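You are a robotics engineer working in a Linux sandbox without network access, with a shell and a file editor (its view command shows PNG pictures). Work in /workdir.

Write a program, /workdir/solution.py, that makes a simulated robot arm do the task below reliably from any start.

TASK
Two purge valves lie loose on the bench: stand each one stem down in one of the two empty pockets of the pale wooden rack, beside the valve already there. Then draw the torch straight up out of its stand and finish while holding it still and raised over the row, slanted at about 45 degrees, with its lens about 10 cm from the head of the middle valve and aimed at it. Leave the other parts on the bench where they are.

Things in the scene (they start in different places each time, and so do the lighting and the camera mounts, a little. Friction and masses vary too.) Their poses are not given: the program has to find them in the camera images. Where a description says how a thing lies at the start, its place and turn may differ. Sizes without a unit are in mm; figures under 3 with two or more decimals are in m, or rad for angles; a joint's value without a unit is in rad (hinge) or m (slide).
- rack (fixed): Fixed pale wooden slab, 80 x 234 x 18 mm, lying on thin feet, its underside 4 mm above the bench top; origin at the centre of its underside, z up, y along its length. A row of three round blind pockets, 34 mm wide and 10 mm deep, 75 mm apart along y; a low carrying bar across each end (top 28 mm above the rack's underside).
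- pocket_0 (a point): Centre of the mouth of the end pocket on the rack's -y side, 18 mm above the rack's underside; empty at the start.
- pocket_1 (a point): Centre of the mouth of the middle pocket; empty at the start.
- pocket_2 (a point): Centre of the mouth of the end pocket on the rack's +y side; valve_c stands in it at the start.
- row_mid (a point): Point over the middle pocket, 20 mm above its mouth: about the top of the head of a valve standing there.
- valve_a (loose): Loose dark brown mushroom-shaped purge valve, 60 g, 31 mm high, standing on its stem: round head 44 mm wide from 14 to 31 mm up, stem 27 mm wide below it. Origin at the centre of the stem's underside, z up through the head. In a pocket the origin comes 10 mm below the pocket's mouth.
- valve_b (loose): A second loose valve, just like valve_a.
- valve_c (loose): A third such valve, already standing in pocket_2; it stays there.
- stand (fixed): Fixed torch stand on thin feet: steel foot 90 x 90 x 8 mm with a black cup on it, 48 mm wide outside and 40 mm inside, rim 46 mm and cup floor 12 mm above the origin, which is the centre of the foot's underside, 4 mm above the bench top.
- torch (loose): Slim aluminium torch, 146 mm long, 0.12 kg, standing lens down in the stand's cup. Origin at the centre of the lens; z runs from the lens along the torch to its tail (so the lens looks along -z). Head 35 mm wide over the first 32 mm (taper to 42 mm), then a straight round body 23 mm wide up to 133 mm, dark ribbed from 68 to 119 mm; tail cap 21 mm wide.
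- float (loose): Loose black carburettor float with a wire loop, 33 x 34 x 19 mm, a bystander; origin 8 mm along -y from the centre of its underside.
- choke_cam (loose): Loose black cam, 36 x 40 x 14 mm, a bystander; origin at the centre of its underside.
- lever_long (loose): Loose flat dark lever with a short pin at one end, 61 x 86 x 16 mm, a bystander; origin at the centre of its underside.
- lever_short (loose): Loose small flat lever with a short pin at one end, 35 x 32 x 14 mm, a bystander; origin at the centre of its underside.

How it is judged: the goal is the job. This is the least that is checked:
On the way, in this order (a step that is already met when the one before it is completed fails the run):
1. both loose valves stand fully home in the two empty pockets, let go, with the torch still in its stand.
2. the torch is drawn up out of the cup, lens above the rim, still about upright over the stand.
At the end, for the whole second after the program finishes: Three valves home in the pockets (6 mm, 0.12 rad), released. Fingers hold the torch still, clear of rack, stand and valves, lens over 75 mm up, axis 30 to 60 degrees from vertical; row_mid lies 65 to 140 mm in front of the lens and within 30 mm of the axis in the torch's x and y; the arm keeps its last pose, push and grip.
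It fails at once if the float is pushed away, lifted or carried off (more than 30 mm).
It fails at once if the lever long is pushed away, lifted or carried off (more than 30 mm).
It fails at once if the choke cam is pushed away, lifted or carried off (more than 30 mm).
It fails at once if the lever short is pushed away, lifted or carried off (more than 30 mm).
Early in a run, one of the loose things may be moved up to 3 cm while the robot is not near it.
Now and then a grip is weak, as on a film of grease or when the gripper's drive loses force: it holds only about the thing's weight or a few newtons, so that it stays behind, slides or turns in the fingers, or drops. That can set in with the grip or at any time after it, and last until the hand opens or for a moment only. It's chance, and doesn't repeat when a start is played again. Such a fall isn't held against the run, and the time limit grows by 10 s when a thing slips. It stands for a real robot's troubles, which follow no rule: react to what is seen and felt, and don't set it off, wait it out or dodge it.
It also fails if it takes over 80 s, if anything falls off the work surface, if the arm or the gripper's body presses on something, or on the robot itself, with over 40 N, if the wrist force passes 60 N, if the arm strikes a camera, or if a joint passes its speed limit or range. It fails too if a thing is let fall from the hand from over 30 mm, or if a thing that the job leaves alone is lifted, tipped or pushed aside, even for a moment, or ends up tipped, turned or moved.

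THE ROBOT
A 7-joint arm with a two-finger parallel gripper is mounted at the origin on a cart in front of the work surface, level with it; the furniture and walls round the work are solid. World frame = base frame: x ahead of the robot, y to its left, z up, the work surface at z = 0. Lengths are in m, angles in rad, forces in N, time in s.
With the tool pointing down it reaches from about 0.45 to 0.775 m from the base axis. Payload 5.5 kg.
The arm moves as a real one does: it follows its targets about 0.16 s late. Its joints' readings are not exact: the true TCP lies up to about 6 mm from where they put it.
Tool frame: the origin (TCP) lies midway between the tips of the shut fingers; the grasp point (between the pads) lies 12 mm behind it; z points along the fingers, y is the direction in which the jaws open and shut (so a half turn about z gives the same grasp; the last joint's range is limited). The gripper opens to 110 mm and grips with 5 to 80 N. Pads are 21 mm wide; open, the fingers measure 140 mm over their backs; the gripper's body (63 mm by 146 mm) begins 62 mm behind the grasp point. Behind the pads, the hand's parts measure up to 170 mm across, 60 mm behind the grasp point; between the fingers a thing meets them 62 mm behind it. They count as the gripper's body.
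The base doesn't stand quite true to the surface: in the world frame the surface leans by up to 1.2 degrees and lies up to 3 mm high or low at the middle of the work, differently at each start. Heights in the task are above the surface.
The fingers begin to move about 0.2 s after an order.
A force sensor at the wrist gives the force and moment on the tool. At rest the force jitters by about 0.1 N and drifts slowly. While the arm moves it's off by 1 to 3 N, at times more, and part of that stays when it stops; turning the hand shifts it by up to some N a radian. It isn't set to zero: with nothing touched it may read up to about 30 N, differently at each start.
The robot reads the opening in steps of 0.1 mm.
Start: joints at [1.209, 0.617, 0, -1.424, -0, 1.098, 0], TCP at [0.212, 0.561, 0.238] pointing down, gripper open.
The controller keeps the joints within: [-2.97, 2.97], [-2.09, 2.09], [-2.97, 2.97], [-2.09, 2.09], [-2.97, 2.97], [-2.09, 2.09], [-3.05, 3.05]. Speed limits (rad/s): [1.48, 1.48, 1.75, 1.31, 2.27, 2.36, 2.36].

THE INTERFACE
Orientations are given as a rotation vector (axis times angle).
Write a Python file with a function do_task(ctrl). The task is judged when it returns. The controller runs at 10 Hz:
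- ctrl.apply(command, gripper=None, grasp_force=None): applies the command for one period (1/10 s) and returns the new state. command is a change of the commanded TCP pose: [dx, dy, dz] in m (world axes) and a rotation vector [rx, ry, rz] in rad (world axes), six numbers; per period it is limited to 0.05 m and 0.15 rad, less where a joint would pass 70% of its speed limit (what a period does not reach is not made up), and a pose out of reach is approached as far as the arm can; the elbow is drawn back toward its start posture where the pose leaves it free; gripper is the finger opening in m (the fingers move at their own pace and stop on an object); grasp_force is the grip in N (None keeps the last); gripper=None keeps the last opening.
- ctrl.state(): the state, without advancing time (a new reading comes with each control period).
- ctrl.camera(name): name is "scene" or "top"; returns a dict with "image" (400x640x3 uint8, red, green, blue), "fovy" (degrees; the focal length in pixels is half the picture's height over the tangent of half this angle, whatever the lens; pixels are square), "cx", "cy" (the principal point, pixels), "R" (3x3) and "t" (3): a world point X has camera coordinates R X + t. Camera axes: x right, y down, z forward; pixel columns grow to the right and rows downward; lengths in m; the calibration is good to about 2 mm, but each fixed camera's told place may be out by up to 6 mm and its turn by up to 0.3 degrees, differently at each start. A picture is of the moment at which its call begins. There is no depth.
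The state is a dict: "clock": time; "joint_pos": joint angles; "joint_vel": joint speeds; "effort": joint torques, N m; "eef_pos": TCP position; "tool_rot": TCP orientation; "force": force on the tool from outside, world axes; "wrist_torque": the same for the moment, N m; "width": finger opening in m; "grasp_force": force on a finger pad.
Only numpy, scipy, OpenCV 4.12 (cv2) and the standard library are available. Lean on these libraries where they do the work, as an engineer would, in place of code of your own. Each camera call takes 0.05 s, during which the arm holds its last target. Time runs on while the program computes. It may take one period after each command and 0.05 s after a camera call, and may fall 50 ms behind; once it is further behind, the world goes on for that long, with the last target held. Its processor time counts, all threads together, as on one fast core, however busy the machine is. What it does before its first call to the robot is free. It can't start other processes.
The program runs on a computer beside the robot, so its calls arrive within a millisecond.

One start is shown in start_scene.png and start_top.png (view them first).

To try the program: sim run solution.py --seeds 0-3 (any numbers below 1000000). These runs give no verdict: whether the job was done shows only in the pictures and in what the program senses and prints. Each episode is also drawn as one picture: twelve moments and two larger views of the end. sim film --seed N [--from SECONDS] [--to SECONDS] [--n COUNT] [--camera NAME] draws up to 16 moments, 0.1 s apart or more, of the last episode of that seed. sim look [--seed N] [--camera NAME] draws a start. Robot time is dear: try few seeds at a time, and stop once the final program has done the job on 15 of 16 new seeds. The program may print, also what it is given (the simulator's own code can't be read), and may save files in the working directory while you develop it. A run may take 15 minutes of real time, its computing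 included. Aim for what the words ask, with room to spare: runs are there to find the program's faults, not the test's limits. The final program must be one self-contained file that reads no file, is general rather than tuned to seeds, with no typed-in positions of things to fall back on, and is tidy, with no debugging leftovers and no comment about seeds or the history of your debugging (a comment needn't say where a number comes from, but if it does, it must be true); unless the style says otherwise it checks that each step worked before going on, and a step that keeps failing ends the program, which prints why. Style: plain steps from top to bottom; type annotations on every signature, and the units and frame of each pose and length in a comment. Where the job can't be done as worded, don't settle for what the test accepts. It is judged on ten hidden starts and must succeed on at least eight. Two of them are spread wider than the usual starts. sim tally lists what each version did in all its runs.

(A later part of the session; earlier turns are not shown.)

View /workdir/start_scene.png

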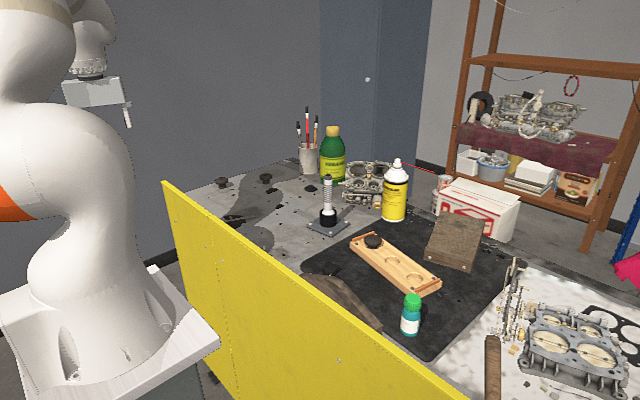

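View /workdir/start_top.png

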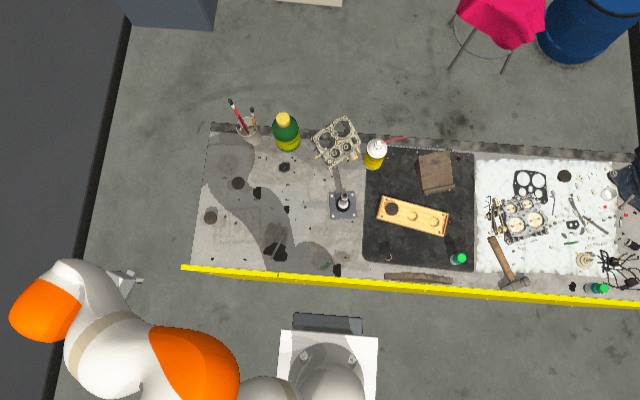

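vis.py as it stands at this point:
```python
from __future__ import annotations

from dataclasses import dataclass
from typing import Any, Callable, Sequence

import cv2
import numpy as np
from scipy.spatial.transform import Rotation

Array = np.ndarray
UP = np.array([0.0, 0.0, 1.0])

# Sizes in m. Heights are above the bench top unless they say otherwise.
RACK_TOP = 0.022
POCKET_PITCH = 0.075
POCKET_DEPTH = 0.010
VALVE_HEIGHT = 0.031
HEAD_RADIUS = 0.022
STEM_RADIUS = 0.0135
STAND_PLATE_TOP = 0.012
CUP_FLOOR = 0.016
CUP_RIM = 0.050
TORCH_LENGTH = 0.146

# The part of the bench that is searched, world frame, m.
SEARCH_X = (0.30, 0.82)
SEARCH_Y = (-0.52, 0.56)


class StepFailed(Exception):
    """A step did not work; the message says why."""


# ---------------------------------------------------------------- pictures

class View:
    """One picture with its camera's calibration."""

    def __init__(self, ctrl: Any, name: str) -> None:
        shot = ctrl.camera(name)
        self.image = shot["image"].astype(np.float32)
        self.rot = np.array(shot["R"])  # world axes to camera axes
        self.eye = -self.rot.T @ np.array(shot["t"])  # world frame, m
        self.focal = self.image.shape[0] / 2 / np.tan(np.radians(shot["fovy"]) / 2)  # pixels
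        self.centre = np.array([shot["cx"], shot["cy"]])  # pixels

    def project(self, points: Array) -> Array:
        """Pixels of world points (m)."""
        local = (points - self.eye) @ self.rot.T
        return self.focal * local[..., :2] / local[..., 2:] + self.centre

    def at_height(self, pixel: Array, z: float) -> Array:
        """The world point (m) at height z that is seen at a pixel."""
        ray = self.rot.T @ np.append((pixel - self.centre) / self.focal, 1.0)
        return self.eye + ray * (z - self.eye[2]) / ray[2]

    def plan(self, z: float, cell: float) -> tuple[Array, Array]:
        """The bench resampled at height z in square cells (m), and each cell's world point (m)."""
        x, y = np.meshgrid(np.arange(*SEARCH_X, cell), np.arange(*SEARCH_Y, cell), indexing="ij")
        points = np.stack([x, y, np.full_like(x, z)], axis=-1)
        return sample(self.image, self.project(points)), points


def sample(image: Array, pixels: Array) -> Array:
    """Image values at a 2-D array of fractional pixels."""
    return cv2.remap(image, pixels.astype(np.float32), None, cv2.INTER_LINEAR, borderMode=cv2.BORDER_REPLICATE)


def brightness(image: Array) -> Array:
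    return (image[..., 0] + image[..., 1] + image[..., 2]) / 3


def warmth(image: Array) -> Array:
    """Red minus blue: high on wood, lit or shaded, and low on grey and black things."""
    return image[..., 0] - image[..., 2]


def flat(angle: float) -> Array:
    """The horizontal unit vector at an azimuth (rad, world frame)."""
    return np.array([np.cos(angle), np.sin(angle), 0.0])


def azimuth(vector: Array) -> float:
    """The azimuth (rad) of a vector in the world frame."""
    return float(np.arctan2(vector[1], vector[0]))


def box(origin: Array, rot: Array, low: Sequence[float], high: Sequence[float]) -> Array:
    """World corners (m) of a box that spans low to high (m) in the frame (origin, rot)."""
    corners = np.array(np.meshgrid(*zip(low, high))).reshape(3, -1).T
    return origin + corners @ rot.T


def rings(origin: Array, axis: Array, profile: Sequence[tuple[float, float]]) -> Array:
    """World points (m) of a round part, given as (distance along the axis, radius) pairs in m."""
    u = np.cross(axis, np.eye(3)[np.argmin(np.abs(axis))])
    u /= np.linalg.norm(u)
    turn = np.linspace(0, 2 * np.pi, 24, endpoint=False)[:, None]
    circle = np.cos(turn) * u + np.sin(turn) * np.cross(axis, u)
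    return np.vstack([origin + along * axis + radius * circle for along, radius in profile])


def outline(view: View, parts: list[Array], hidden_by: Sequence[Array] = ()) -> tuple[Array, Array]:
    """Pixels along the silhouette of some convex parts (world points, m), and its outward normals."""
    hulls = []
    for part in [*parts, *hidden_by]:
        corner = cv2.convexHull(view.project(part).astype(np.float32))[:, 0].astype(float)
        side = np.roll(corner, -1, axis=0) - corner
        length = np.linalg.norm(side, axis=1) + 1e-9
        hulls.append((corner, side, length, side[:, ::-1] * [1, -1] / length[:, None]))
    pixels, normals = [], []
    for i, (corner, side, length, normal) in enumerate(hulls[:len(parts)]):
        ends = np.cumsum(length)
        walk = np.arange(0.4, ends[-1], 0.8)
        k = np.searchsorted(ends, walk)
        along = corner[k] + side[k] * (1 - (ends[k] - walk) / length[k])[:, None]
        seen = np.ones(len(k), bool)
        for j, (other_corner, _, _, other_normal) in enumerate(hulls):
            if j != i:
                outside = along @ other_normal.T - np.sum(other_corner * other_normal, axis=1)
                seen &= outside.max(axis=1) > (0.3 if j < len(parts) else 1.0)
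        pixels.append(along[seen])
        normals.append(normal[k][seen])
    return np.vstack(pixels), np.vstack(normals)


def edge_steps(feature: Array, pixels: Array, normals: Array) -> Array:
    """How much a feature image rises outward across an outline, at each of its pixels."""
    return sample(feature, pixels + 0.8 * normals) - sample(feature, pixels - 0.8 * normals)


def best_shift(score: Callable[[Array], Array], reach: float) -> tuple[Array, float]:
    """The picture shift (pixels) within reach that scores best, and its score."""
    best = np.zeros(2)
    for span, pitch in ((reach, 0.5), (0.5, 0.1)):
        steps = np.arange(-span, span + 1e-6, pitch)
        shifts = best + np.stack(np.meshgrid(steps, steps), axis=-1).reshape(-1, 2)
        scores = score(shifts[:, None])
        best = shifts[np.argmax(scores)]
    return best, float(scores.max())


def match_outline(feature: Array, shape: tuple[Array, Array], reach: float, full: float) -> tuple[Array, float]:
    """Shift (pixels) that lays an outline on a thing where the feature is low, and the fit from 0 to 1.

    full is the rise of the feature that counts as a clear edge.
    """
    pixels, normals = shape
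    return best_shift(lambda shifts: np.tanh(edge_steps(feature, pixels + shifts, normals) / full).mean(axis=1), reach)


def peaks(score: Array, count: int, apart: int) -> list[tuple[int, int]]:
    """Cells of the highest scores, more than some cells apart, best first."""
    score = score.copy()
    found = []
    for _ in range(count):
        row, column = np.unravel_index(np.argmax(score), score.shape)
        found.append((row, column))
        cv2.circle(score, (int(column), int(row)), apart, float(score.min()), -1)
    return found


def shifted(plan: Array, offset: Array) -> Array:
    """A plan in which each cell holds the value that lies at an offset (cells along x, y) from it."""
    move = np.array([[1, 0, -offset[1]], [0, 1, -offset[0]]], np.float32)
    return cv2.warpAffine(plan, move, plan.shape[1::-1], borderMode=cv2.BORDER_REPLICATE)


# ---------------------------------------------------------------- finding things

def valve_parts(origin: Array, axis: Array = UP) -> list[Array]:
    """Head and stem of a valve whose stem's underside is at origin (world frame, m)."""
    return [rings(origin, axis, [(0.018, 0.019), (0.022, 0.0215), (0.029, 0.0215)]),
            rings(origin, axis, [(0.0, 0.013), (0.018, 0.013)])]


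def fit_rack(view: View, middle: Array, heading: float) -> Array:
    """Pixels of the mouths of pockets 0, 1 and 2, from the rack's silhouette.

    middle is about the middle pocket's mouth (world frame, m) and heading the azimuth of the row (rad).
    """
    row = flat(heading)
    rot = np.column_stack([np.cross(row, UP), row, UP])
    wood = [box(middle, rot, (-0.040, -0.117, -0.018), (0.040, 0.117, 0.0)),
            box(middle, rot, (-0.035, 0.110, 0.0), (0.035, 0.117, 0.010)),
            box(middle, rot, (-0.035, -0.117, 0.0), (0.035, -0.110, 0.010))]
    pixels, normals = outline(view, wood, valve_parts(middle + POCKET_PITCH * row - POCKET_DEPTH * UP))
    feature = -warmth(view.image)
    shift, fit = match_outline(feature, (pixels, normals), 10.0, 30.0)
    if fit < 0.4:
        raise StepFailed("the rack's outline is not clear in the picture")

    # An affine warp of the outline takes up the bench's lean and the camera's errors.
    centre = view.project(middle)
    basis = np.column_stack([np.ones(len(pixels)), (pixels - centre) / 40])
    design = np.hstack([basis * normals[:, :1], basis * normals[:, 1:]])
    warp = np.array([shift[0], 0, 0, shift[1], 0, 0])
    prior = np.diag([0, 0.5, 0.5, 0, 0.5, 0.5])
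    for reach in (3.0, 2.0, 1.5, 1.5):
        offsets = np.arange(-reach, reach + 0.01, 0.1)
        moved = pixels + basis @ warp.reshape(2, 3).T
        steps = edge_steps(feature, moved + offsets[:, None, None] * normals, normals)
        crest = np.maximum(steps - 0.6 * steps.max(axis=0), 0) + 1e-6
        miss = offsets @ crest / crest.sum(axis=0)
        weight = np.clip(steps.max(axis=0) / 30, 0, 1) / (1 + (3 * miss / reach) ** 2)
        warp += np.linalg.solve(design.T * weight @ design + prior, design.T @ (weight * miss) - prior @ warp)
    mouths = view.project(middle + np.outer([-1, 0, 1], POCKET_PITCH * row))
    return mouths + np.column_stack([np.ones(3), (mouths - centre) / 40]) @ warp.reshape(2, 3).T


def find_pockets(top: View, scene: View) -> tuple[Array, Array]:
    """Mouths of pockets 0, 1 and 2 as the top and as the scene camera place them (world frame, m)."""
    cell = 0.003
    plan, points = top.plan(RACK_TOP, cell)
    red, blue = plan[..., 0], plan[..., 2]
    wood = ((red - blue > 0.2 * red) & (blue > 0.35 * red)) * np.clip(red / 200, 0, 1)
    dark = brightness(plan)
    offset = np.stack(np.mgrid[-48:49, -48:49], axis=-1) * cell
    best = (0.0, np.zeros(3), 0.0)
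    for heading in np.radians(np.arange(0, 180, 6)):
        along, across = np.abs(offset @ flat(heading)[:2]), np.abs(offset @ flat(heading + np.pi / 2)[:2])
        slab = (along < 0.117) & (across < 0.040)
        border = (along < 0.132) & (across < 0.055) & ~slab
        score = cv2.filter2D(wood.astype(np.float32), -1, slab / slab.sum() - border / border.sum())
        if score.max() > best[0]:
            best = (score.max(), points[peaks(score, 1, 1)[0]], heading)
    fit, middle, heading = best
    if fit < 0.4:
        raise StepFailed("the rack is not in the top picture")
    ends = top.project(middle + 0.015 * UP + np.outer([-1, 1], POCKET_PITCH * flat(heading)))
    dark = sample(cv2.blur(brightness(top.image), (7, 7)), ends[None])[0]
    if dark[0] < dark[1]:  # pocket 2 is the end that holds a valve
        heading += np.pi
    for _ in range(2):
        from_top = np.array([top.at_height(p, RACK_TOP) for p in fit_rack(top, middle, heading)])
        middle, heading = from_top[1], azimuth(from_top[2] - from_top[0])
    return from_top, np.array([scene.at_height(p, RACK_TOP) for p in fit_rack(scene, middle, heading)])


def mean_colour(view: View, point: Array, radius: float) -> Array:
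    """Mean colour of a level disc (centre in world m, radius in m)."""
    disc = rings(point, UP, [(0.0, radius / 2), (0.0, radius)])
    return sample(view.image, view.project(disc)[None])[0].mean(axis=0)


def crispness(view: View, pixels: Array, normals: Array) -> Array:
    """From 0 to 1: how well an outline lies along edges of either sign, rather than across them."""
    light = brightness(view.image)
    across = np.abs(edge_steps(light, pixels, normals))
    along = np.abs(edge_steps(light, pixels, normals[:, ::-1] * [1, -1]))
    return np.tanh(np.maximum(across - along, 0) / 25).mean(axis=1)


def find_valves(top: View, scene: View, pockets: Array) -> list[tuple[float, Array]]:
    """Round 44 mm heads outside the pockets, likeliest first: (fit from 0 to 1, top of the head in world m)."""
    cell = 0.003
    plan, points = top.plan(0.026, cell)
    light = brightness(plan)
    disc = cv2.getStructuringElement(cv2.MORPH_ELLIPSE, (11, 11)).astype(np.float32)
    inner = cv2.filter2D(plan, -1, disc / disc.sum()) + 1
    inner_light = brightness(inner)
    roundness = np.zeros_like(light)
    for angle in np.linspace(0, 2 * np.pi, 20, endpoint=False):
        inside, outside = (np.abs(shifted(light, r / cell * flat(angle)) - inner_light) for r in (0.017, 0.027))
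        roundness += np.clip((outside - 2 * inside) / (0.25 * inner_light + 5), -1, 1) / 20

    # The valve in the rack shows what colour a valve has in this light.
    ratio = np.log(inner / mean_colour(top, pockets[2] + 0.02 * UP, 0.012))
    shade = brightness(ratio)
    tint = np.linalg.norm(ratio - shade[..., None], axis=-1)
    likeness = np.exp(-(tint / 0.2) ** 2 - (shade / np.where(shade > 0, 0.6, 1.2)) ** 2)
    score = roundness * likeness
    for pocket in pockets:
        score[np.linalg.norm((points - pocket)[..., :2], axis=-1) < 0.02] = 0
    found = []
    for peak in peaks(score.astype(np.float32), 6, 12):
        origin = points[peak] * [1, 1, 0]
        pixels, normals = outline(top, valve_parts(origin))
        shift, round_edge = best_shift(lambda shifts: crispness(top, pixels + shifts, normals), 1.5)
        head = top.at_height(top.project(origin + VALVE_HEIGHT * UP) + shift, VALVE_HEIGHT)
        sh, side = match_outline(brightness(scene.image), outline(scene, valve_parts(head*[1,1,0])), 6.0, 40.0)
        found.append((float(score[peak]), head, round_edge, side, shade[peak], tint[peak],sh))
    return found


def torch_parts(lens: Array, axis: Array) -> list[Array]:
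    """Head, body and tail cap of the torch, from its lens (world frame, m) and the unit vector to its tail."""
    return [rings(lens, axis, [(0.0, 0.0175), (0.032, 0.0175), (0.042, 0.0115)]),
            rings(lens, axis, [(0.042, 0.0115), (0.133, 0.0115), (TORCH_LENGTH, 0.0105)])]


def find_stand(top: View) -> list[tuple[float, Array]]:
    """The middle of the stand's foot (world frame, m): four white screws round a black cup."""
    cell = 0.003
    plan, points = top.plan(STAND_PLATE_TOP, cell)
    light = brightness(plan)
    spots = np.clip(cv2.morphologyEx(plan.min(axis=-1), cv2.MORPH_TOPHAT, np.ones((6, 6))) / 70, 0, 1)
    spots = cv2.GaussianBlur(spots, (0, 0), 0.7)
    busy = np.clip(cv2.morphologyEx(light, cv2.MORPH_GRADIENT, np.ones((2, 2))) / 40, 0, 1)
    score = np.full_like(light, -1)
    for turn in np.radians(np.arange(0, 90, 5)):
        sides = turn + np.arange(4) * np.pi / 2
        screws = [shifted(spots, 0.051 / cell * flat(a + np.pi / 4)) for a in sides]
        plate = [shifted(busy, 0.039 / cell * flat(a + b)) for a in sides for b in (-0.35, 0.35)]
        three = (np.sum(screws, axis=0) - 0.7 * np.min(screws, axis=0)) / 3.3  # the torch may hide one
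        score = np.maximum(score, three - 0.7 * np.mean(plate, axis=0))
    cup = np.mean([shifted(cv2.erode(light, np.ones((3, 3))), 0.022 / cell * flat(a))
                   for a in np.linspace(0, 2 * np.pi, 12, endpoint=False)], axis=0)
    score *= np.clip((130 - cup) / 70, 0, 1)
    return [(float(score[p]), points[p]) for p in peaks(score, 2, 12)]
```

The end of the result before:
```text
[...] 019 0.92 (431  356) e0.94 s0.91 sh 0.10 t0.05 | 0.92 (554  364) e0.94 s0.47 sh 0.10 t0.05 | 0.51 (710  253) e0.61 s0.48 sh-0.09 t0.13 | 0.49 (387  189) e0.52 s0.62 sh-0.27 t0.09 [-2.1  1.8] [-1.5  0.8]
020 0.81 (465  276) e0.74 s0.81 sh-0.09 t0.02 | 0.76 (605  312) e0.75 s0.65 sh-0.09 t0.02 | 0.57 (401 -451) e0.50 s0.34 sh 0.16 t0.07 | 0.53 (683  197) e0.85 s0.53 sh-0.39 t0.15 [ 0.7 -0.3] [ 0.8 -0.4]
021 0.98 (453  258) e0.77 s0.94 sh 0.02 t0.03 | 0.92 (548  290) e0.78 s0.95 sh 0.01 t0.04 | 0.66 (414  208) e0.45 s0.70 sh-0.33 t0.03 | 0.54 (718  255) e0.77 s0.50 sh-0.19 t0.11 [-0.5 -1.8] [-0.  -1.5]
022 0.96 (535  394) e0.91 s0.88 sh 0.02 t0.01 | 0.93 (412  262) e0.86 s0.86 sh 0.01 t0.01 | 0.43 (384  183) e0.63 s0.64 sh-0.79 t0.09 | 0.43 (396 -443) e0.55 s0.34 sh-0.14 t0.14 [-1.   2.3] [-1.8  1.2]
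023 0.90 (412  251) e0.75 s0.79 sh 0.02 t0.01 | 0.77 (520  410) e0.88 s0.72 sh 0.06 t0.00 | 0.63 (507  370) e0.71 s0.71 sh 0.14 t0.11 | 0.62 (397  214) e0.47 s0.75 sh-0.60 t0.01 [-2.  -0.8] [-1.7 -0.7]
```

```bash
cd /workdir; python3 - <<'E'
s=open('vis.py').read()
a=s.index('    found = []\n    for peak in peaks(score.astype');b=s.index('def torch_parts')
s=s[:a]+'''    found = []
    for peak in peaks(score.astype(np.float32), 6, 14):
        height = VALVE_HEIGHT + (RACK_TOP if over_rack(pockets, points[peak]) else 0.0)
        origin = top.at_height(top.project(points[peak]), height - 0.005) - (VALVE_HEIGHT - 0.005) * UP
        pixels, normals = outline(top, valve_parts(origin))
        shift, round_edge = best_shift(lambda shifts: crispness(top, pixels + shifts, normals), 1.5)
        head = top.at_height(top.project(origin + VALVE_HEIGHT * UP) + shift, height)
        pixel, side_edge = valve_from_side(scene, head, 6.0)
        fit = score[peak] * round_edge * np.sqrt(max(side_edge, 0.1)) * np.exp(-shade[peak] ** 2)
        found.append(Valve(head, pixel, side_edge, float(fit)))
    return sorted(found, key=lambda valve: -valve.fit)


'''+s[b:]
s=s.replace('''def find_valves(top: View, scene: View, pockets: Array) -> list[tuple[float, Array]]:
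    """Round 44 mm heads outside the pockets, likeliest first: (fit from 0 to 1, top of the head in world m)."""''','''def over_rack(pockets: Array, point: Array) -> bool:
    """Whether a world point (m) lies over the rack's slab."""
    row = flat(azimuth(pockets[2] - pockets[0]))
    offset = point - pockets[1]
    return bool(abs(offset @ row) < 0.117 and abs(offset @ np.cross(row, UP)) < 0.040)


def valve_from_side(scene: View, head: Array, reach: float) -> tuple[Array, float]:
    """Pixel of the top of a standing valve's head, within reach (pixels) of head (world m), and the fit."""
    shape = outline(scene, valve_parts(head - VALVE_HEIGHT * UP))
    shift, fit = match_outline(np.log(brightness(scene.image) + 30), shape, reach, 0.3)
    return scene.project(head) + shift, fit


@dataclass
class Valve:
    """A standing valve as the cameras see it."""

    head: Array  # middle of the head's top by the top camera, world frame, m
    pixel: Array  # the same point in the scene picture
    side_fit: float  # how clear it is in the scene picture, 0 to 1
    fit: float  # how much it looks like a valve, 0 to 1


def find_valves(top: View, scene: View, pockets: Array) -> list[Valve]:
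    """Things outside the pockets that look like a standing valve, likeliest first."""''')
s=s.replace('''def find_stand(top: View) -> list[tuple[float, Array]]:
    """The middle of the stand's foot (world frame, m): four white screws round a black cup."""''','''def find_stand(top: View) -> Array:
    """The point of the bench under the stand's middle (world frame, m): four white screws round a black cup."""''')
s=s.replace('''    return [(float(score[p]), points[p]) for p in peaks(score, 2, 12)]
''','''    score[points[..., 0] > BACK_CLUTTER_X + 0.02] = 0
    if score.max() < 0.3:
        raise StepFailed("the torch stand is not in the top picture")
    return points[peaks(score, 1, 1)[0]] * [1, 1, 0]
''')
# faster rack search
s=s.replace('''    cell = 0.003
    plan, points = top.plan(RACK_TOP, cell)''','''    cell = 0.005
    plan, points = top.plan(RACK_TOP, cell)''').replace("    dark = brightness(plan)\n","").replace("np.mgrid[-48:49, -48:49]","np.mgrid[-29:30, -29:30]")
s=s.replace('''    for _ in range(2):
        from_top = np.array([top.at_height(p, RACK_TOP) for p in fit_rack(top, middle, heading)])''','''    for _ in range(2):
        from_top = np.array([top.at_height(p, RACK_TOP) for p in fit_rack(top, middle, heading, 2.0)])''').replace("fit_rack(scene, middle, heading)","fit_rack(scene, middle, heading, 9.0)").replace("middle: Array, heading: float) -> Array","middle: Array, heading: float, reach: float) -> Array").replace("(pixels, normals), 10.0, 30.0","(pixels, normals), reach, 30.0").replace("for reach in (3.0, 2.0, 1.5, 1.5):\n        offsets = np.arange(-reach, reach + 0.01, 0.1)","for span in (3.0, 2.0, 1.5, 1.5):\n        offsets = np.arange(-span, span + 0.01, 0.1)").replace("3 * miss / reach","3 * miss / span")
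s=s.replace('''

class StepFailed''','''# The free strip of the bench, world frame, m: the board stands before it and tall clutter behind it.
FRONT_BOARD_X = 0.335
BACK_CLUTTER_X = 0.705


class StepFailed''')
open('vis.py','w').write(s)
E
cat > act.py <<'E'


def finger_parts(tcp: Array, rot: Array, opening: float) -> list[Array]:
    """Both fingers, for a TCP (world frame, m), tool axes rot and an opening in m."""
    return [box(tcp, rot, (-0.0105, side * opening / 2, -0.060), (0.0105, side * (opening / 2 + 0.015), 0.0))
            for side in (-1, 1)]


# ---------------------------------------------------------------- the arm

LINKS = (0.36, 0.0, 0.42, 0.0, 0.40, 0.0, 0.284)  # m, along each joint's frame to the next joint or the TCP
JOINT_AXES = np.array([[0, 0, 1], [0, 1, 0], [0, 0, 1], [0, -1, 0], [0, 0, 1], [0, 1, 0], [0, 0, 1]], float)
JOINT_SPEEDS = np.array([1.48, 1.48, 1.75, 1.31, 2.27, 2.36, 2.36])  # rad/s
PERIOD = 0.1  # s
TOUCH_SPEED = 0.008  # m/s; the arm is stiff, so contact is made slowly
TOUCH_FORCE = 2.5  # N
TRAVEL_Z = 0.12  # TCP height (world frame, m) at which the hand's body passes over the torch


def tool_rotation(yaw: float, lean: Array) -> Rotation:
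    """Tool axes: pointing down with the jaws along azimuth yaw, then turned by lean (rad, world axes)."""
    jaws = flat(yaw)
    return Rotation.from_rotvec(lean) * Rotation.from_matrix(np.column_stack([np.cross(jaws, -UP), jaws, -UP]))


def jacobian(joints: Array) -> Array:
    """TCP velocity (m/s and rad/s, world axes) for unit speed of each joint."""
    rot, point, columns = np.eye(3), np.zeros(3), []
    for turn, axis, link in zip(Rotation.from_rotvec(JOINT_AXES * joints[:, None]).as_matrix(), JOINT_AXES, LINKS):
        columns.append((point, rot @ axis))
        rot = rot @ turn
        point = point + rot[:, 2] * link
    origins, axes = np.array(columns).transpose(1, 0, 2)
    return np.hstack([np.cross(axes, point - origins), axes]).T


def arc(start: Array, end: Array, share: float) -> Array:
    """A point (world frame, m) of the path from start to end that sweeps round the robot's base."""
    polar = np.array([[np.hypot(*p[:2]), azimuth(p), p[2]] for p in (start, end)])
    radius, angle, z = polar[0] + share * (polar[1] - polar[0])
    return radius * flat(angle) + z * UP


class Arm:
    """Keeps the commanded pose: TCP in the world frame (m) as the joints tell it, yaw and lean in rad."""

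    def __init__(self, ctrl: Any) -> None:
        self.ctrl = ctrl
        self.state = ctrl.state()
        self.tcp = np.array(self.state["eef_pos"])
        self.rot = Rotation.from_rotvec(self.state["tool_rot"])
        self.yaw = azimuth(self.rot.as_matrix()[:, 1])
        self.lean = np.zeros(3)
        self.least_width = 0.0  # m; while carrying, a smaller opening means the thing is lost

    def step(self, tcp: Array, rot: Rotation | None = None, opening: float | None = None,
             grip: float | None = None) -> None:
        """Command a pose (world frame, m), and perhaps an opening (m) and grip (N), for one period."""
        rot = self.rot if rot is None else rot
        self.state = self.ctrl.apply(np.r_[tcp - self.tcp, (rot * self.rot.inv()).as_rotvec()], opening, grip)
        self.tcp, self.rot = np.array(tcp), rot
        if self.state["width"] < self.least_width:
            self.least_width = 0.0
            raise StepFailed("it slipped out of the fingers")

    def wait(self, seconds: float) -> Array:
        """Hold still; returns the mean wrist force (N, world axes)."""
        forces = []
        for _ in range(round(seconds / PERIOD)):
            self.step(self.tcp)
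            forces.append(self.state["force"])
        return np.mean(forces, axis=0)

    def fingers(self, opening: float, grip: float | None = None, seconds: float = 0.5) -> float:
        """Order an opening (m) and grip (N) and wait for the fingers; returns the opening they reach (m)."""
        self.least_width = 0.0
        self.step(self.tcp, opening=opening, grip=grip)
        self.wait(seconds - PERIOD)
        return self.state["width"]

    def move(self, tcp: Array, yaw: float | None = None, lean: Array | None = None, speed: float = 0.45,
             opening: float | None = None, settle: bool = True, reach: float = 0.0) -> None:
        """Go smoothly to a pose (world frame, m, rad) at up to speed (m/s).

        The hand turns about the point that lies reach (m) ahead of the TCP.
        """
        yaw = self.yaw if yaw is None else yaw
        lean = self.lean if lean is None else lean
        start_yaw, start_lean = self.yaw, self.lean
        start = self.tcp + self.rot.apply(reach * UP)
        end = tcp + tool_rotation(yaw, lean).apply(reach * UP)

        def pose(time: float) -> tuple[Array, Rotation, float, Array]:
            share = time * time * (3 - 2 * time)
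            now_yaw, now_lean = start_yaw + share * (yaw - start_yaw), start_lean + share * (lean - start_lean)
            rot = tool_rotation(now_yaw, now_lean)
            return arc(start, end, share) - rot.apply(reach * UP), rot, now_yaw, now_lean

        length = np.linalg.norm(end - start)
        turn = max(abs(yaw - start_yaw), 2 * np.linalg.norm(lean - start_lean))
        periods = np.ceil(max(1.5 * length / speed, 2 * np.sqrt(length), 1.1 * turn, PERIOD) / PERIOD)
        time = 0.0
        while time < 1 - 1e-6:
            stride = min(1 / periods, 1 - time)
            point, rot, _, _ = pose(time + stride)
            twist = np.r_[point - self.tcp, (rot * self.rot.inv()).as_rotvec()] / PERIOD
            rates = np.linalg.lstsq(jacobian(np.array(self.state["joint_pos"])), twist, rcond=None)[0]
            time += stride / np.clip(np.max(np.abs(rates) / JOINT_SPEEDS) / 0.55, 1, 8)
            point, rot, self.yaw, self.lean = pose(time)
            self.step(point, rot, opening)
        if settle:
            self.settle()

    def settle(self) -> None:
        """Wait for the arm to arrive, and make up what the controller may have cut from the commands."""
        goal, rot = self.tcp, self.rot
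        for _ in range(25):
            self.step(goal, rot)
            miss = np.linalg.norm(goal - self.state["eef_pos"])
            twist = (rot * Rotation.from_rotvec(self.state["tool_rot"]).inv()).magnitude()
            if miss < 0.0005 and twist < 0.004:
                return
            if np.max(np.abs(self.state["joint_vel"])) < 0.005:
                self.tcp, self.rot = np.array(self.state["eef_pos"]), Rotation.from_rotvec(self.state["tool_rot"])
        raise StepFailed("the arm does not reach its target")

    def touch_down(self, lowest: float) -> tuple[float, Array]:
        """Sink until something pushes back, or to TCP height lowest (world frame, m), and ease off.

        Returns the TCP height reached (m) and the push (N, world axes), which is zero if nothing was met.
        """
        quiet = [self.wait(0.1)] * 3
        while self.tcp[2] > lowest - 0.001:
            self.step(self.tcp - TOUCH_SPEED * PERIOD * UP)
            push = self.state["force"] - np.median(quiet[-6:-1], axis=0)
            if push[2] > TOUCH_FORCE or np.hypot(*push[:2]) > TOUCH_FORCE:
                z = self.state["eef_pos"][2]
                self.step(np.r_[self.tcp[:2], z + 0.001])
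                return z + min(push[2], 20.0) / 25000, push
            quiet.append(self.state["force"])
        return self.state["eef_pos"][2], np.zeros(3)


def choose_yaw(arm: Arm, spot: Array, wanted: float, opening: float, low: Array, tall: Array) -> float:
    """Azimuth of the jaws (rad) near wanted that keeps the hand clear at a spot (world frame, m).

    low holds world points (m) that the fingers must miss, and tall those that the hand's body must miss.
    """
    line = np.outer(np.arange(-0.1, 0.1, 0.005) + spot[1], [0, 1, 0])
    low = np.vstack([low, line + [FRONT_BOARD_X, 0, 0]])
    tall = np.vstack([tall, line + [BACK_CLUTTER_X, 0, 0]])

    def cost(yaw: float) -> float:
        axes = np.column_stack([flat(yaw), flat(yaw + np.pi / 2)])
        total = np.sin(yaw - wanted) ** 2 + 0.05 * abs(yaw - arm.yaw)
        for points, half, room in ((low, (opening / 2 + 0.015, 0.0105), 0.008), (tall, (0.078, 0.032), 0.02)):
            beyond = np.abs((points - spot) @ axes) - half
            gap = np.min(np.linalg.norm(np.maximum(beyond, 0), axis=1) + np.minimum(beyond.max(axis=1), 0))
            total += 3 * max(0.0, 1 - gap / room) ** 2
        return total

    return min(azimuth(spot) + np.pi / 2 + np.radians(np.arange(-120, 121, 5)), key=cost)


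def travel(arm: Arm, goal: Array, yaw: float, stand: Array, speed: float = 0.45, opening: float | None = None) -> None:
    """Rise, cross the bench round or over the torch, and stop at travel height over goal (world frame, m)."""
    def clear(route: list[Array]) -> bool:
        path = np.array([arc(a, b, s) for a, b in zip([arm.tcp, *route], route) for s in np.linspace(0, 1, 30)])
        detours_reachable = all(np.hypot(*p[:2]) > 0.44 and p[0] < BACK_CLUTTER_X - 0.05 for p in route[:-1])
        return detours_reachable and np.min(np.linalg.norm((path - stand)[:, :2], axis=1)) > 0.075

    end = np.r_[goal[:2], TRAVEL_Z]
    beside = [stand + side * flat(azimuth(stand)) + TRAVEL_Z * UP for side in (-0.09, 0.09, -0.11, 0.11)]
    route = next(filter(clear, [[end], *([via, end] for via in beside)]), [end + 0.09 * UP])
    if arm.tcp[2] < route[0][2] - 0.001:
        arm.move(np.r_[arm.tcp[:2], route[0][2]], speed=speed, settle=False)
    for i, point in enumerate(route):
        arm.move(point, arm.yaw + (yaw - arm.yaw) / (len(route) - i), speed=speed, opening=opening, settle=False)


# ---------------------------------------------------------------- the job

GRIP = 60.0  # N
VALVE_OPENING = 0.068  # m
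VALVE_HANG = 0.0175  # m from the TCP down to the underside of a held valve's stem
TORCH_REACH = 0.090  # m from the TCP to the lens of the held torch
AIM_DISTANCE = 0.100  # m from the lens to the head of the middle valve
TRIES = 4


@dataclass
class Bench:
    """What is known of the bench. Points are in the world frame, m."""

    pockets: Array  # the three mouths, by the top camera
    scene_pockets: Array  # the same by the scene camera
    stand: Array  # the bench under the stand's middle, by the top camera
    valves: list[Valve]  # those still loose
    first_view: View  # the scene picture with the arm out of the way
    lookout: Array  # a TCP position at which the arm hides nothing
    bias: Array  # what the arm's readings add to the top camera's, near the place last touched
    hand_shift: Array  # pixels from where the scene camera should see the hand to where it does
    rack_level: float | None = None  # height of the rack's top by the arm's readings, once felt


def rack_points(bench: Bench, across: float, along: Sequence[float]) -> Array:
    """World points (m) of strips across the rack, of half length across, at places along it (m)."""
    row = flat(azimuth(bench.pockets[2] - bench.pockets[0]))
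    return np.array([bench.pockets[1] + a * row + b * np.cross(row, UP)
                     for a in along for b in np.linspace(-across, across, 11)])


def measure_hand_shift(arm: Arm, bench: Bench, opening: float) -> None:
    """Move the fingers to an opening (m) and see from the change where the hand is in the scene picture."""
    before, was = View(arm.ctrl, "scene"), arm.state["width"]
    now = arm.fingers(opening)
    after = View(arm.ctrl, "scene")
    change = np.clip((np.abs(brightness(after.image) - brightness(before.image)) - 4) / 15, 0, 1)
    tcp, rot = np.array(arm.state["eef_pos"]), arm.rot.as_matrix()
    shape = outline(after, finger_parts(tcp, rot, was) + finger_parts(tcp, rot, now))
    near_tips = shape[0][:, 1] > after.project(tcp + 0.04 * UP)[1]
    shift, fit = match_outline(-change, (shape[0][near_tips], shape[1][near_tips]), 7.0, 0.7)
    print(f"  hand shift {shift.round(1)} fit {fit:.2f}")
    if fit > 0.3:
        bench.hand_shift = shift


def pick_valve(arm: Arm, bench: Bench, valve: Valve) -> None:
    """Feel for the top of a standing valve, grip its head and lift it."""
    spot = valve.head + bench.bias * [1, 1, 0]
    others = [rings(v.head, UP, [(0.0, HEAD_RADIUS)]) for v in bench.valves if v is not valve]
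    others += [rings(p, UP, [(0.0, HEAD_RADIUS)]) for p in bench.pockets]
    low = np.vstack([rack_points(bench, 0.040, np.linspace(-0.117, 0.117, 30)), *others,
                     rings(bench.stand, UP, [(0.0, 0.05)])])
    facing = azimuth(spot - bench.first_view.eye) + np.pi / 2
    yaw = choose_yaw(arm, valve.head, facing, VALVE_OPENING, low, rings(bench.stand, UP, [(0.0, 0.015)]))
    travel(arm, spot, yaw, bench.stand, opening=VALVE_OPENING)
    arm.move(spot + 0.05 * UP)

    scene = View(arm.ctrl, "scene")
    here = scene.at_height(valve.pixel, valve.head[2])
    pixel, fit = valve_from_side(scene, here, 1.0)
    best_pixel, best_fit = valve_from_side(scene, here, 10.0)
    print(f"  hover {fit:.2f} {best_fit:.2f} was {valve.side_fit:.2f} {(best_pixel - valve.pixel).round(1)}")
    if np.linalg.norm(pixel - valve.pixel) > 1.2 or fit < 0.8 * best_fit or fit < 0.5 * valve.side_fit:
        raise StepFailed("the valve is no longer where it was seen")
    measure_hand_shift(arm, bench, 0.0)

    arm.move(spot + 0.016 * UP)
    level, push = arm.touch_down(spot[2] - 0.016)
    if not push.any():
        raise StepFailed("no valve was felt under the fingers")
    centre = np.r_[spot[:2], level]
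    error = scene.at_height(valve.pixel - bench.hand_shift, level) - centre
    print(f"  head {(valve.head * 1e3).round(1)} level {level * 1e3:.1f} error {(error * 1e3).round(1)} push {push.round(1)}")
    if valve.side_fit > 0.4 and np.linalg.norm(error) < 0.025:
        sight = flat(azimuth(spot - scene.eye))
        centre += error - 0.25 * (error @ sight) * sight  # the camera is less sure along its line of sight
    bench.bias = centre - valve.head

    arm.step(arm.tcp + 0.002 * UP, opening=VALVE_OPENING)
    arm.move(centre + 0.005 * UP, settle=False)
    arm.wait(0.1)
    arm.move(centre - (VALVE_HEIGHT - VALVE_HANG) * UP)
    grip_valve(arm)


def grip_valve(arm: Arm) -> None:
    """Close on a valve's head and check its width."""
    arm.step(arm.tcp, opening=0.050, grip=GRIP)
    width = arm.fingers(0.0, GRIP, 0.4)
    print(f"  width {width * 1e3:.1f}")
    if not 0.0405 < width < 0.046:
        raise StepFailed(f"the fingers closed to {width * 1e3:.1f} mm, which is not a valve's head")
    arm.least_width = 0.030


def stem_on_rack(arm: Arm, bench: Bench) -> tuple[Array, float]:
    """Where the scene camera places the stem of the held valve as it rests on the rack (world frame, m).

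    Also returns how far the valve has slid up in the fingers (m).
    """
    scene = View(arm.ctrl, "scene")
    tcp = np.array(arm.state["eef_pos"])
    origin = tcp - VALVE_HANG * UP
    pixels, normals = outline(scene, valve_parts(origin), finger_parts(tcp, arm.rot.as_matrix(), arm.state["width"]))
    lower = normals[:, 1] > -0.5
    shift, fit = match_outline(warmth(scene.image), (pixels[lower] + bench.hand_shift, normals[lower]), 8.0, 40.0)
    print(f"  stem shift {shift.round(1)} fit {fit:.2f}")
    if fit < 0.25:
        raise StepFailed("the held valve is not clear in the scene picture")
    rise = scene.project(origin + 0.001 * UP) - scene.project(origin)
    return scene.at_height(scene.project(origin) + bench.hand_shift + shift, RACK_TOP), 0.001 * shift[1] / rise[1]


def seat_valve(arm: Arm, bench: Bench, index: int) -> Array:
    """Stand the held valve in a pocket and let go; returns the pocket's mouth by the arm's readings (m)."""
    pocket = bench.pockets[index]
    sight = flat(azimuth(pocket - bench.first_view.eye))
    across = flat(azimuth(bench.pockets[2] - bench.pockets[0]) + np.pi / 2)
    across *= -np.sign(across @ sight)
    low = np.vstack([rack_points(bench, 0.035, (-0.110, -0.117)),
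                     *(rings(p, UP, [(0.0, HEAD_RADIUS)]) for p in np.delete(bench.pockets, index, axis=0))])
    yaw = choose_yaw(arm, pocket, azimuth(sight) + np.pi / 2, 0.054, low, rings(bench.stand, UP, [(0.0, 0.015)]))

    # Rest the stem on the wood beside the pocket: at a known height one camera can place it.
    spot = pocket + bench.bias + 0.024 * across + VALVE_HANG * UP
    doubt = 0.022
    if bench.rack_level is not None:
        spot[2], doubt = bench.rack_level + VALVE_HANG, 0.014
    travel(arm, spot, yaw, bench.stand, speed=0.35)
    arm.move(spot + doubt * UP)
    for _ in range(TRIES):
        level, push = arm.touch_down(spot[2] - 0.04)
        if not push.any():
            raise StepFailed("the rack was not felt under the valve")
        arm.move(np.r_[arm.tcp[:2], level])
        stem, slid = stem_on_rack(arm, bench)
        print(f"  rack level {level * 1e3:.1f} expected {spot[2] * 1e3:.1f} slid {slid * 1e3:.1f} push {push.round(1)}")
        if slid < 0.010:
            break
        print("The valve slid up in the fingers: gripping it again.")
        arm.fingers(0.056)
        arm.move(arm.tcp + min(slid, VALVE_HANG) * UP)
        grip_valve(arm)
        arm.move(arm.tcp + 0.003 * UP)
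    else:
        raise StepFailed("the valve keeps sliding in the fingers")
    bench.rack_level = level - VALVE_HANG
    goal = arm.tcp + (bench.scene_pockets[index] - stem)
    print(f"  bias {((goal - pocket) * 1e3).round(1)} before {(bench.bias * 1e3).round(1)}")

    # Sink it. The chamfer pushes toward the pocket; on flat wood, try places round the estimate.
    search = [0.005 * sight, -0.005 * sight, 0.005 * np.cross(sight, UP), -0.005 * np.cross(sight, UP),
              0.009 * sight, -0.009 * sight]
    arm.move(arm.tcp + 0.002 * UP, settle=False)
    arm.move(goal + 0.002 * UP)
    for _ in range(12):
        z, push = arm.touch_down(level - POCKET_DEPTH - 0.002)
        depth, sideways = level - z, push * [1, 1, 0]
        print(f"  depth {depth * 1e3:.1f} push {push.round(1)}")
        if depth > POCKET_DEPTH - 0.002:
            break
        if depth > 0.0006 and np.linalg.norm(sideways) > 0.25 * push[2]:
            arm.move(arm.tcp + 0.002 * sideways / np.linalg.norm(sideways))
        elif depth > 0.004:
            break
        elif search:
            arm.move(np.r_[arm.tcp[:2], level + 0.0015], settle=False)
            arm.move(goal + search.pop(0) + 0.0015 * UP)
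    else:
        arm.move(np.r_[spot[:2], level + 0.002])
        raise StepFailed("the stem does not go into the pocket")
    mouth = np.r_[arm.tcp[:2], bench.rack_level]
    bench.bias = mouth - pocket
    arm.fingers(0.054, seconds=0.4)
    arm.move(arm.tcp + 0.07 * UP, settle=False)
    return mouth


def valve_is_home(arm: Arm, bench: Bench, index: int) -> bool:
    """Whether the scene camera sees a valve standing fully down in a pocket."""
    scene = View(arm.ctrl, "scene")
    mouth = bench.scene_pockets[index]
    shape = outline(scene, [valve_parts(mouth - POCKET_DEPTH * UP)[0], rings(mouth, UP, [(0.0, 0.013), (0.008, 0.013)])])
    shift, fit = match_outline(warmth(scene.image), shape, 6.0, 40.0)
    print(f"  home {index} shift {shift.round(1)} fit {fit:.2f}")
    return fit > 0.3 and np.abs(shift).max() < 2.2


def look_again(arm: Arm, bench: Bench, count: int) -> None:
    """Let go, get the arm out of the way and find the count valves that are still loose."""
    arm.fingers(0.056, seconds=0.4)
    travel(arm, bench.lookout, azimuth(bench.lookout) + np.pi / 2, bench.stand)
    arm.settle()
    bench.valves = find_valves(View(arm.ctrl, "top"), View(arm.ctrl, "scene"), bench.pockets)[:count]


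def take_torch(arm: Arm, bench: Bench) -> None:
    """Grip the torch from above and draw it straight up out of the cup."""
    scene = bench.first_view
    spot = bench.stand + bench.bias
    sight = flat(azimuth(spot - scene.eye))
    yaw = azimuth(sight) + 0.6
    arm.move(np.r_[arm.tcp[:2], 0.20], opening=0.0, settle=False)
    arm.move(np.r_[spot[:2], 0.20], yaw)
    measure_hand_shift(arm, bench, 0.070)

    pixels, normals = outline(scene, torch_parts(bench.stand + CUP_FLOOR * UP, UP),
                              [rings(bench.stand, UP, [(0.0, 0.024), (CUP_RIM, 0.024)])[:24]])
    shift, fit = best_shift(lambda shifts: crispness(scene, pixels + shifts, normals), 7.0)
    body = bench.stand + (CUP_FLOOR + TORCH_REACH) * UP
    grasp = body + bench.bias
    sideways = np.cross(sight, UP)
    error = (scene.at_height(scene.project(body) + shift - bench.hand_shift, grasp[2]) - grasp) @ sideways
    print(f"  torch shift {shift.round(1)} fit {fit:.2f} error {error * 1e3:.1f}")
    if fit > 0.25 and abs(error) < 0.012:
        grasp += error * sideways
    arm.move(np.r_[grasp[:2], 0.185], settle=False)
    arm.move(grasp, speed=0.15)

    # Close lightly and give way to the cup before gripping hard.
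    free = arm.wait(0.2)
    arm.step(arm.tcp, opening=0.040, grip=12.0)
    arm.step(arm.tcp, opening=0.030)
    arm.fingers(0.0, seconds=0.4)
    for _ in range(6):
        push = (arm.wait(0.1) - free) * [1, 1, 0]
        print(f"  cup push {push.round(1)} width {arm.state['width'] * 1e3:.1f}")
        if np.linalg.norm(push) < 1.2:
            break
        arm.move(arm.tcp + 0.0015 * push / np.linalg.norm(push))
    width = arm.fingers(0.0, GRIP, 0.3)
    print(f"  torch width {width * 1e3:.1f}")
    if not 0.019 < width < 0.026:
        raise StepFailed(f"the fingers closed to {width * 1e3:.1f} mm, which is not the torch's body")
    arm.least_width = 0.012
    arm.move(arm.tcp + 0.045 * UP, speed=0.08, settle=False)
    arm.move(arm.tcp + 0.055 * UP, speed=0.2)
    View(arm.ctrl, "scene"), View(arm.ctrl, "top")


def aim_torch(arm: Arm, bench: Bench, target: Array) -> None:
    """Slant the held torch by 45 degrees and aim it at a target (world frame, m, by the arm's readings)."""
    def tail_direction(side: float) -> Array:
        return (flat(side) + UP) / np.sqrt(2)

    def wrist_stretch(side: float) -> float:
        wrist = target + (AIM_DISTANCE + TORCH_REACH + LINKS[-1]) * tail_direction(side)
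        return abs(np.hypot(*wrist[:2]) - 0.6)

    # The hand leans to the left and never into the clutter; one finger lies under the torch and bears it.
    side = min(np.radians(np.arange(90, 136, 5)), key=wrist_stretch)
    lean = np.pi / 4 * np.cross(UP, flat(side))
    arm.move(target + (AIM_DISTANCE + TORCH_REACH) * tail_direction(side), side, lean, speed=0.25, reach=TORCH_REACH)
    View(arm.ctrl, "scene"), View(arm.ctrl, "top")
    arm.wait(0.5)


def run(ctrl: Any) -> None:
    """The job from top to bottom."""
    arm = Arm(ctrl)

    # 1. Find everything while the arm is out of the way.
    top, scene = View(ctrl, "top"), View(ctrl, "scene")
    pockets, scene_pockets = find_pockets(top, scene)
    bench = Bench(pockets, scene_pockets, find_stand(top), find_valves(top, scene, pockets)[:2], scene,
                  lookout=arm.tcp, bias=np.zeros(3), hand_shift=np.zeros(2))
    print([round(v.fit, 2) for v in bench.valves], ((scene_pockets - pockets)[1] * 1e3).round(1))

    # 2. Fill the middle pocket, then the end pocket.
    mouths = {}
    for index, loose in ((1, 2), (0, 1)):
        for _ in range(TRIES):
            try:
                valve = min(bench.valves, key=lambda v: np.linalg.norm(v.head - arm.tcp))
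                pick_valve(arm, bench, valve)
                mouths[index] = seat_valve(arm, bench, index)
                arm.wait(0.1)
                if not valve_is_home(arm, bench, index):
                    raise StepFailed("the valve is not seen in its pocket")
                bench.valves = [v for v in bench.valves if v is not valve]
                break
            except StepFailed as why:
                print(f"{arm.state['clock']:.1f} s, pocket {index}: {why}.")
                look_again(arm, bench, loose)
        else:
            raise StepFailed(f"pocket {index} could not be filled")
        print(f"{arm.state['clock']:.1f} s: a valve is home in pocket {index}.")

    # 3. Draw the torch and aim it.
    take_torch(arm, bench)
    aim_torch(arm, bench, mouths[1] + 0.020 * UP)


def do_task(ctrl: Any) -> None:
    """Entry point."""
    cv2.setNumThreads(1)
    try:
        run(ctrl)
    except StepFailed as why:
        print(f"Stopped: {why}.")
E
cat > rec.py <<'E'


_do=do_task
class Rec:
    def __init__(s,c): s.c=c;s.log=[];s.ims=[];s.id=None
    def state(s): return s.c.state()
    def apply(s,cmd,gripper=None,grasp_force=None):
        r=s.c.apply(cmd,gripper,grasp_force);s.log.append(dict(r,cmd=cmd,g=gripper));return r
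    def camera(s,n):
        r=s.c.camera(n);import sys
        s.ims.append((n,sys._getframe(2).f_code.co_name,r,s.log[-1] if s.log else None));return r
def do_task(ctrl):
    import pickle,time
    r=Rec(ctrl);k=time.time_ns();print('ID',k)
    try: _do(r)
    finally: pickle.dump((r.log,r.ims),open('data/r_%d.pkl'%k,'wb'))
E
cat > go.sh <<'E'
cd /workdir; cat vis.py act.py > solution.py; cat solution.py rec.py $2 > dev.py
sim run dev.py --seeds $1 | tee o.txt | grep -v ' ID \|printed:' | sed 's/peaks.*limit)://'
python3 - <<'P'
import re,os
for s,k in re.findall(r'seed (\d+):.*?ID (\d+)',open('o.txt').read(),re.S):
    if os.path.exists(f'data/r_{k}.pkl'): os.rename(f'data/r_{k}.pkl',f'data/run{int(s):03d}.pkl')
P
E
bash go.sh 3-4
```

```text
seed 3: ran (49.98 s, 0.17 s of it while the program computed)
   {'wrist_N': 37.01, 'joint_speed': 0.57}
    [0.88, 0.85] [-7.2 -0.2  0. ]
      hover 0.92 0.92 was 0.94 [ 0.1 -0.4]
      hand shift [0.7 0.1] fit 0.68
      head [412.  371.3  31. ] level 26.4 error [-4.8  6.1  0. ] push [-1.8 -1.  12.9]
      width 41.8
      stem shift [-0. -1.] fit 0.76
      rack level 33.6 expected 34.9 slid 2.8 push [-5.4  1.3 26.2]
      bias [-4.5  4.2 11.6] before [-5.1  5.2 -4.6]
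      depth 9.5 push [-4.4  0.2 19. ]
      home 1 shift [-0.6  1.3] fit 0.58
    19.6 s: a valve is home in pocket 1.
      hover 0.90 0.90 was 0.93 [-0.  -0.5]
      hand shift [-0.   0.4] fit 0.64
      head [661.1 243.7  31. ] level 30.3 error [4.4 3.  0. ] push [-0.8 -0.5  9.3]
      width 41.9
      stem shift [0.7 0.1] fit 0.75
      rack level 32.9 expected 33.6 slid -0.3 push [-0.9  0.8  4.3]
      bias [-0.1  7.8 10.9] before [-0.9  6.1 -0.7]
      depth 9.2 push [-7.2  3.  29.1]
      home 0 shift [-1.   1.5] fit 0.56
    38.0 s: a valve is home in pocket 0.
      hand shift [ 0.3 -0. ] fit 0.78
      torch shift [-1.8  1.1] fit 0.64 error -1.6
      cup push [ 0.1 -0.2 -0. ] width 22.8
      torch width 22.1
seed 4: ran (41.58 s, 0.57 s of it while the program computed)
   {'wrist_N': 11.83, 'joint_speed': 0.43}
    [0.91, 0.79] [3.3 4.2 0. ]
      hover 0.87 0.87 was 0.70 [0.1 0. ]
      hand shift [-0.5 -1. ] fit 0.64
      head [553.6 410.3  31. ] level 30.8 error [-2.4 -0.7  0. ] push [-0.5  0.1  4.4]
      width 40.2
    7.7 s, pocket 1: the fingers closed to 40.2 mm, which is not a valve's head.
      hover 0.88 0.88 was 0.63 [0.2 0. ]
      hand shift [-0.5 -0.8] fit 0.74
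      head [544.1 426.2  31. ] level 30.8 error [0.2 1.6 0. ] push [-0.6 -0.3  3.4]
      width 40.2
    17.6 s, pocket 1: the fingers closed to 40.2 mm, which is not a valve's head.
      hover 0.87 0.87 was 0.61 [0.1 0. ]
      hand shift [-0.6 -0.6] fit 0.70
      head [543.1 426.9  31. ] level 30.9 error [2.2 0.4 0. ] push [-0.4 -0.3  6.1]
      width 40.2
    27.6 s, pocket 1: the fingers closed to 40.2 mm, which is not a valve's head.
      hover 0.87 0.87 was 0.63 [ 0.1 -0.1]
      hand shift [-0.6 -0.8] fit 0.75
      head [543.8 427.   31. ] level 30.9 error [-1.9 -1.3 -0. ] push [-0.3 -0.4  6.2]
      width 40.2
    37.5 s, pocket 1: the fingers closed to 40.2 mm, which is not a valve's head.
    Stopped: pocket 1 could not be filled.
seed 3 drawn, picture: /workdir/pics/film_28_3.png
seed 4 drawn, picture: /workdir/pics/film_28_4.png
2 run
```

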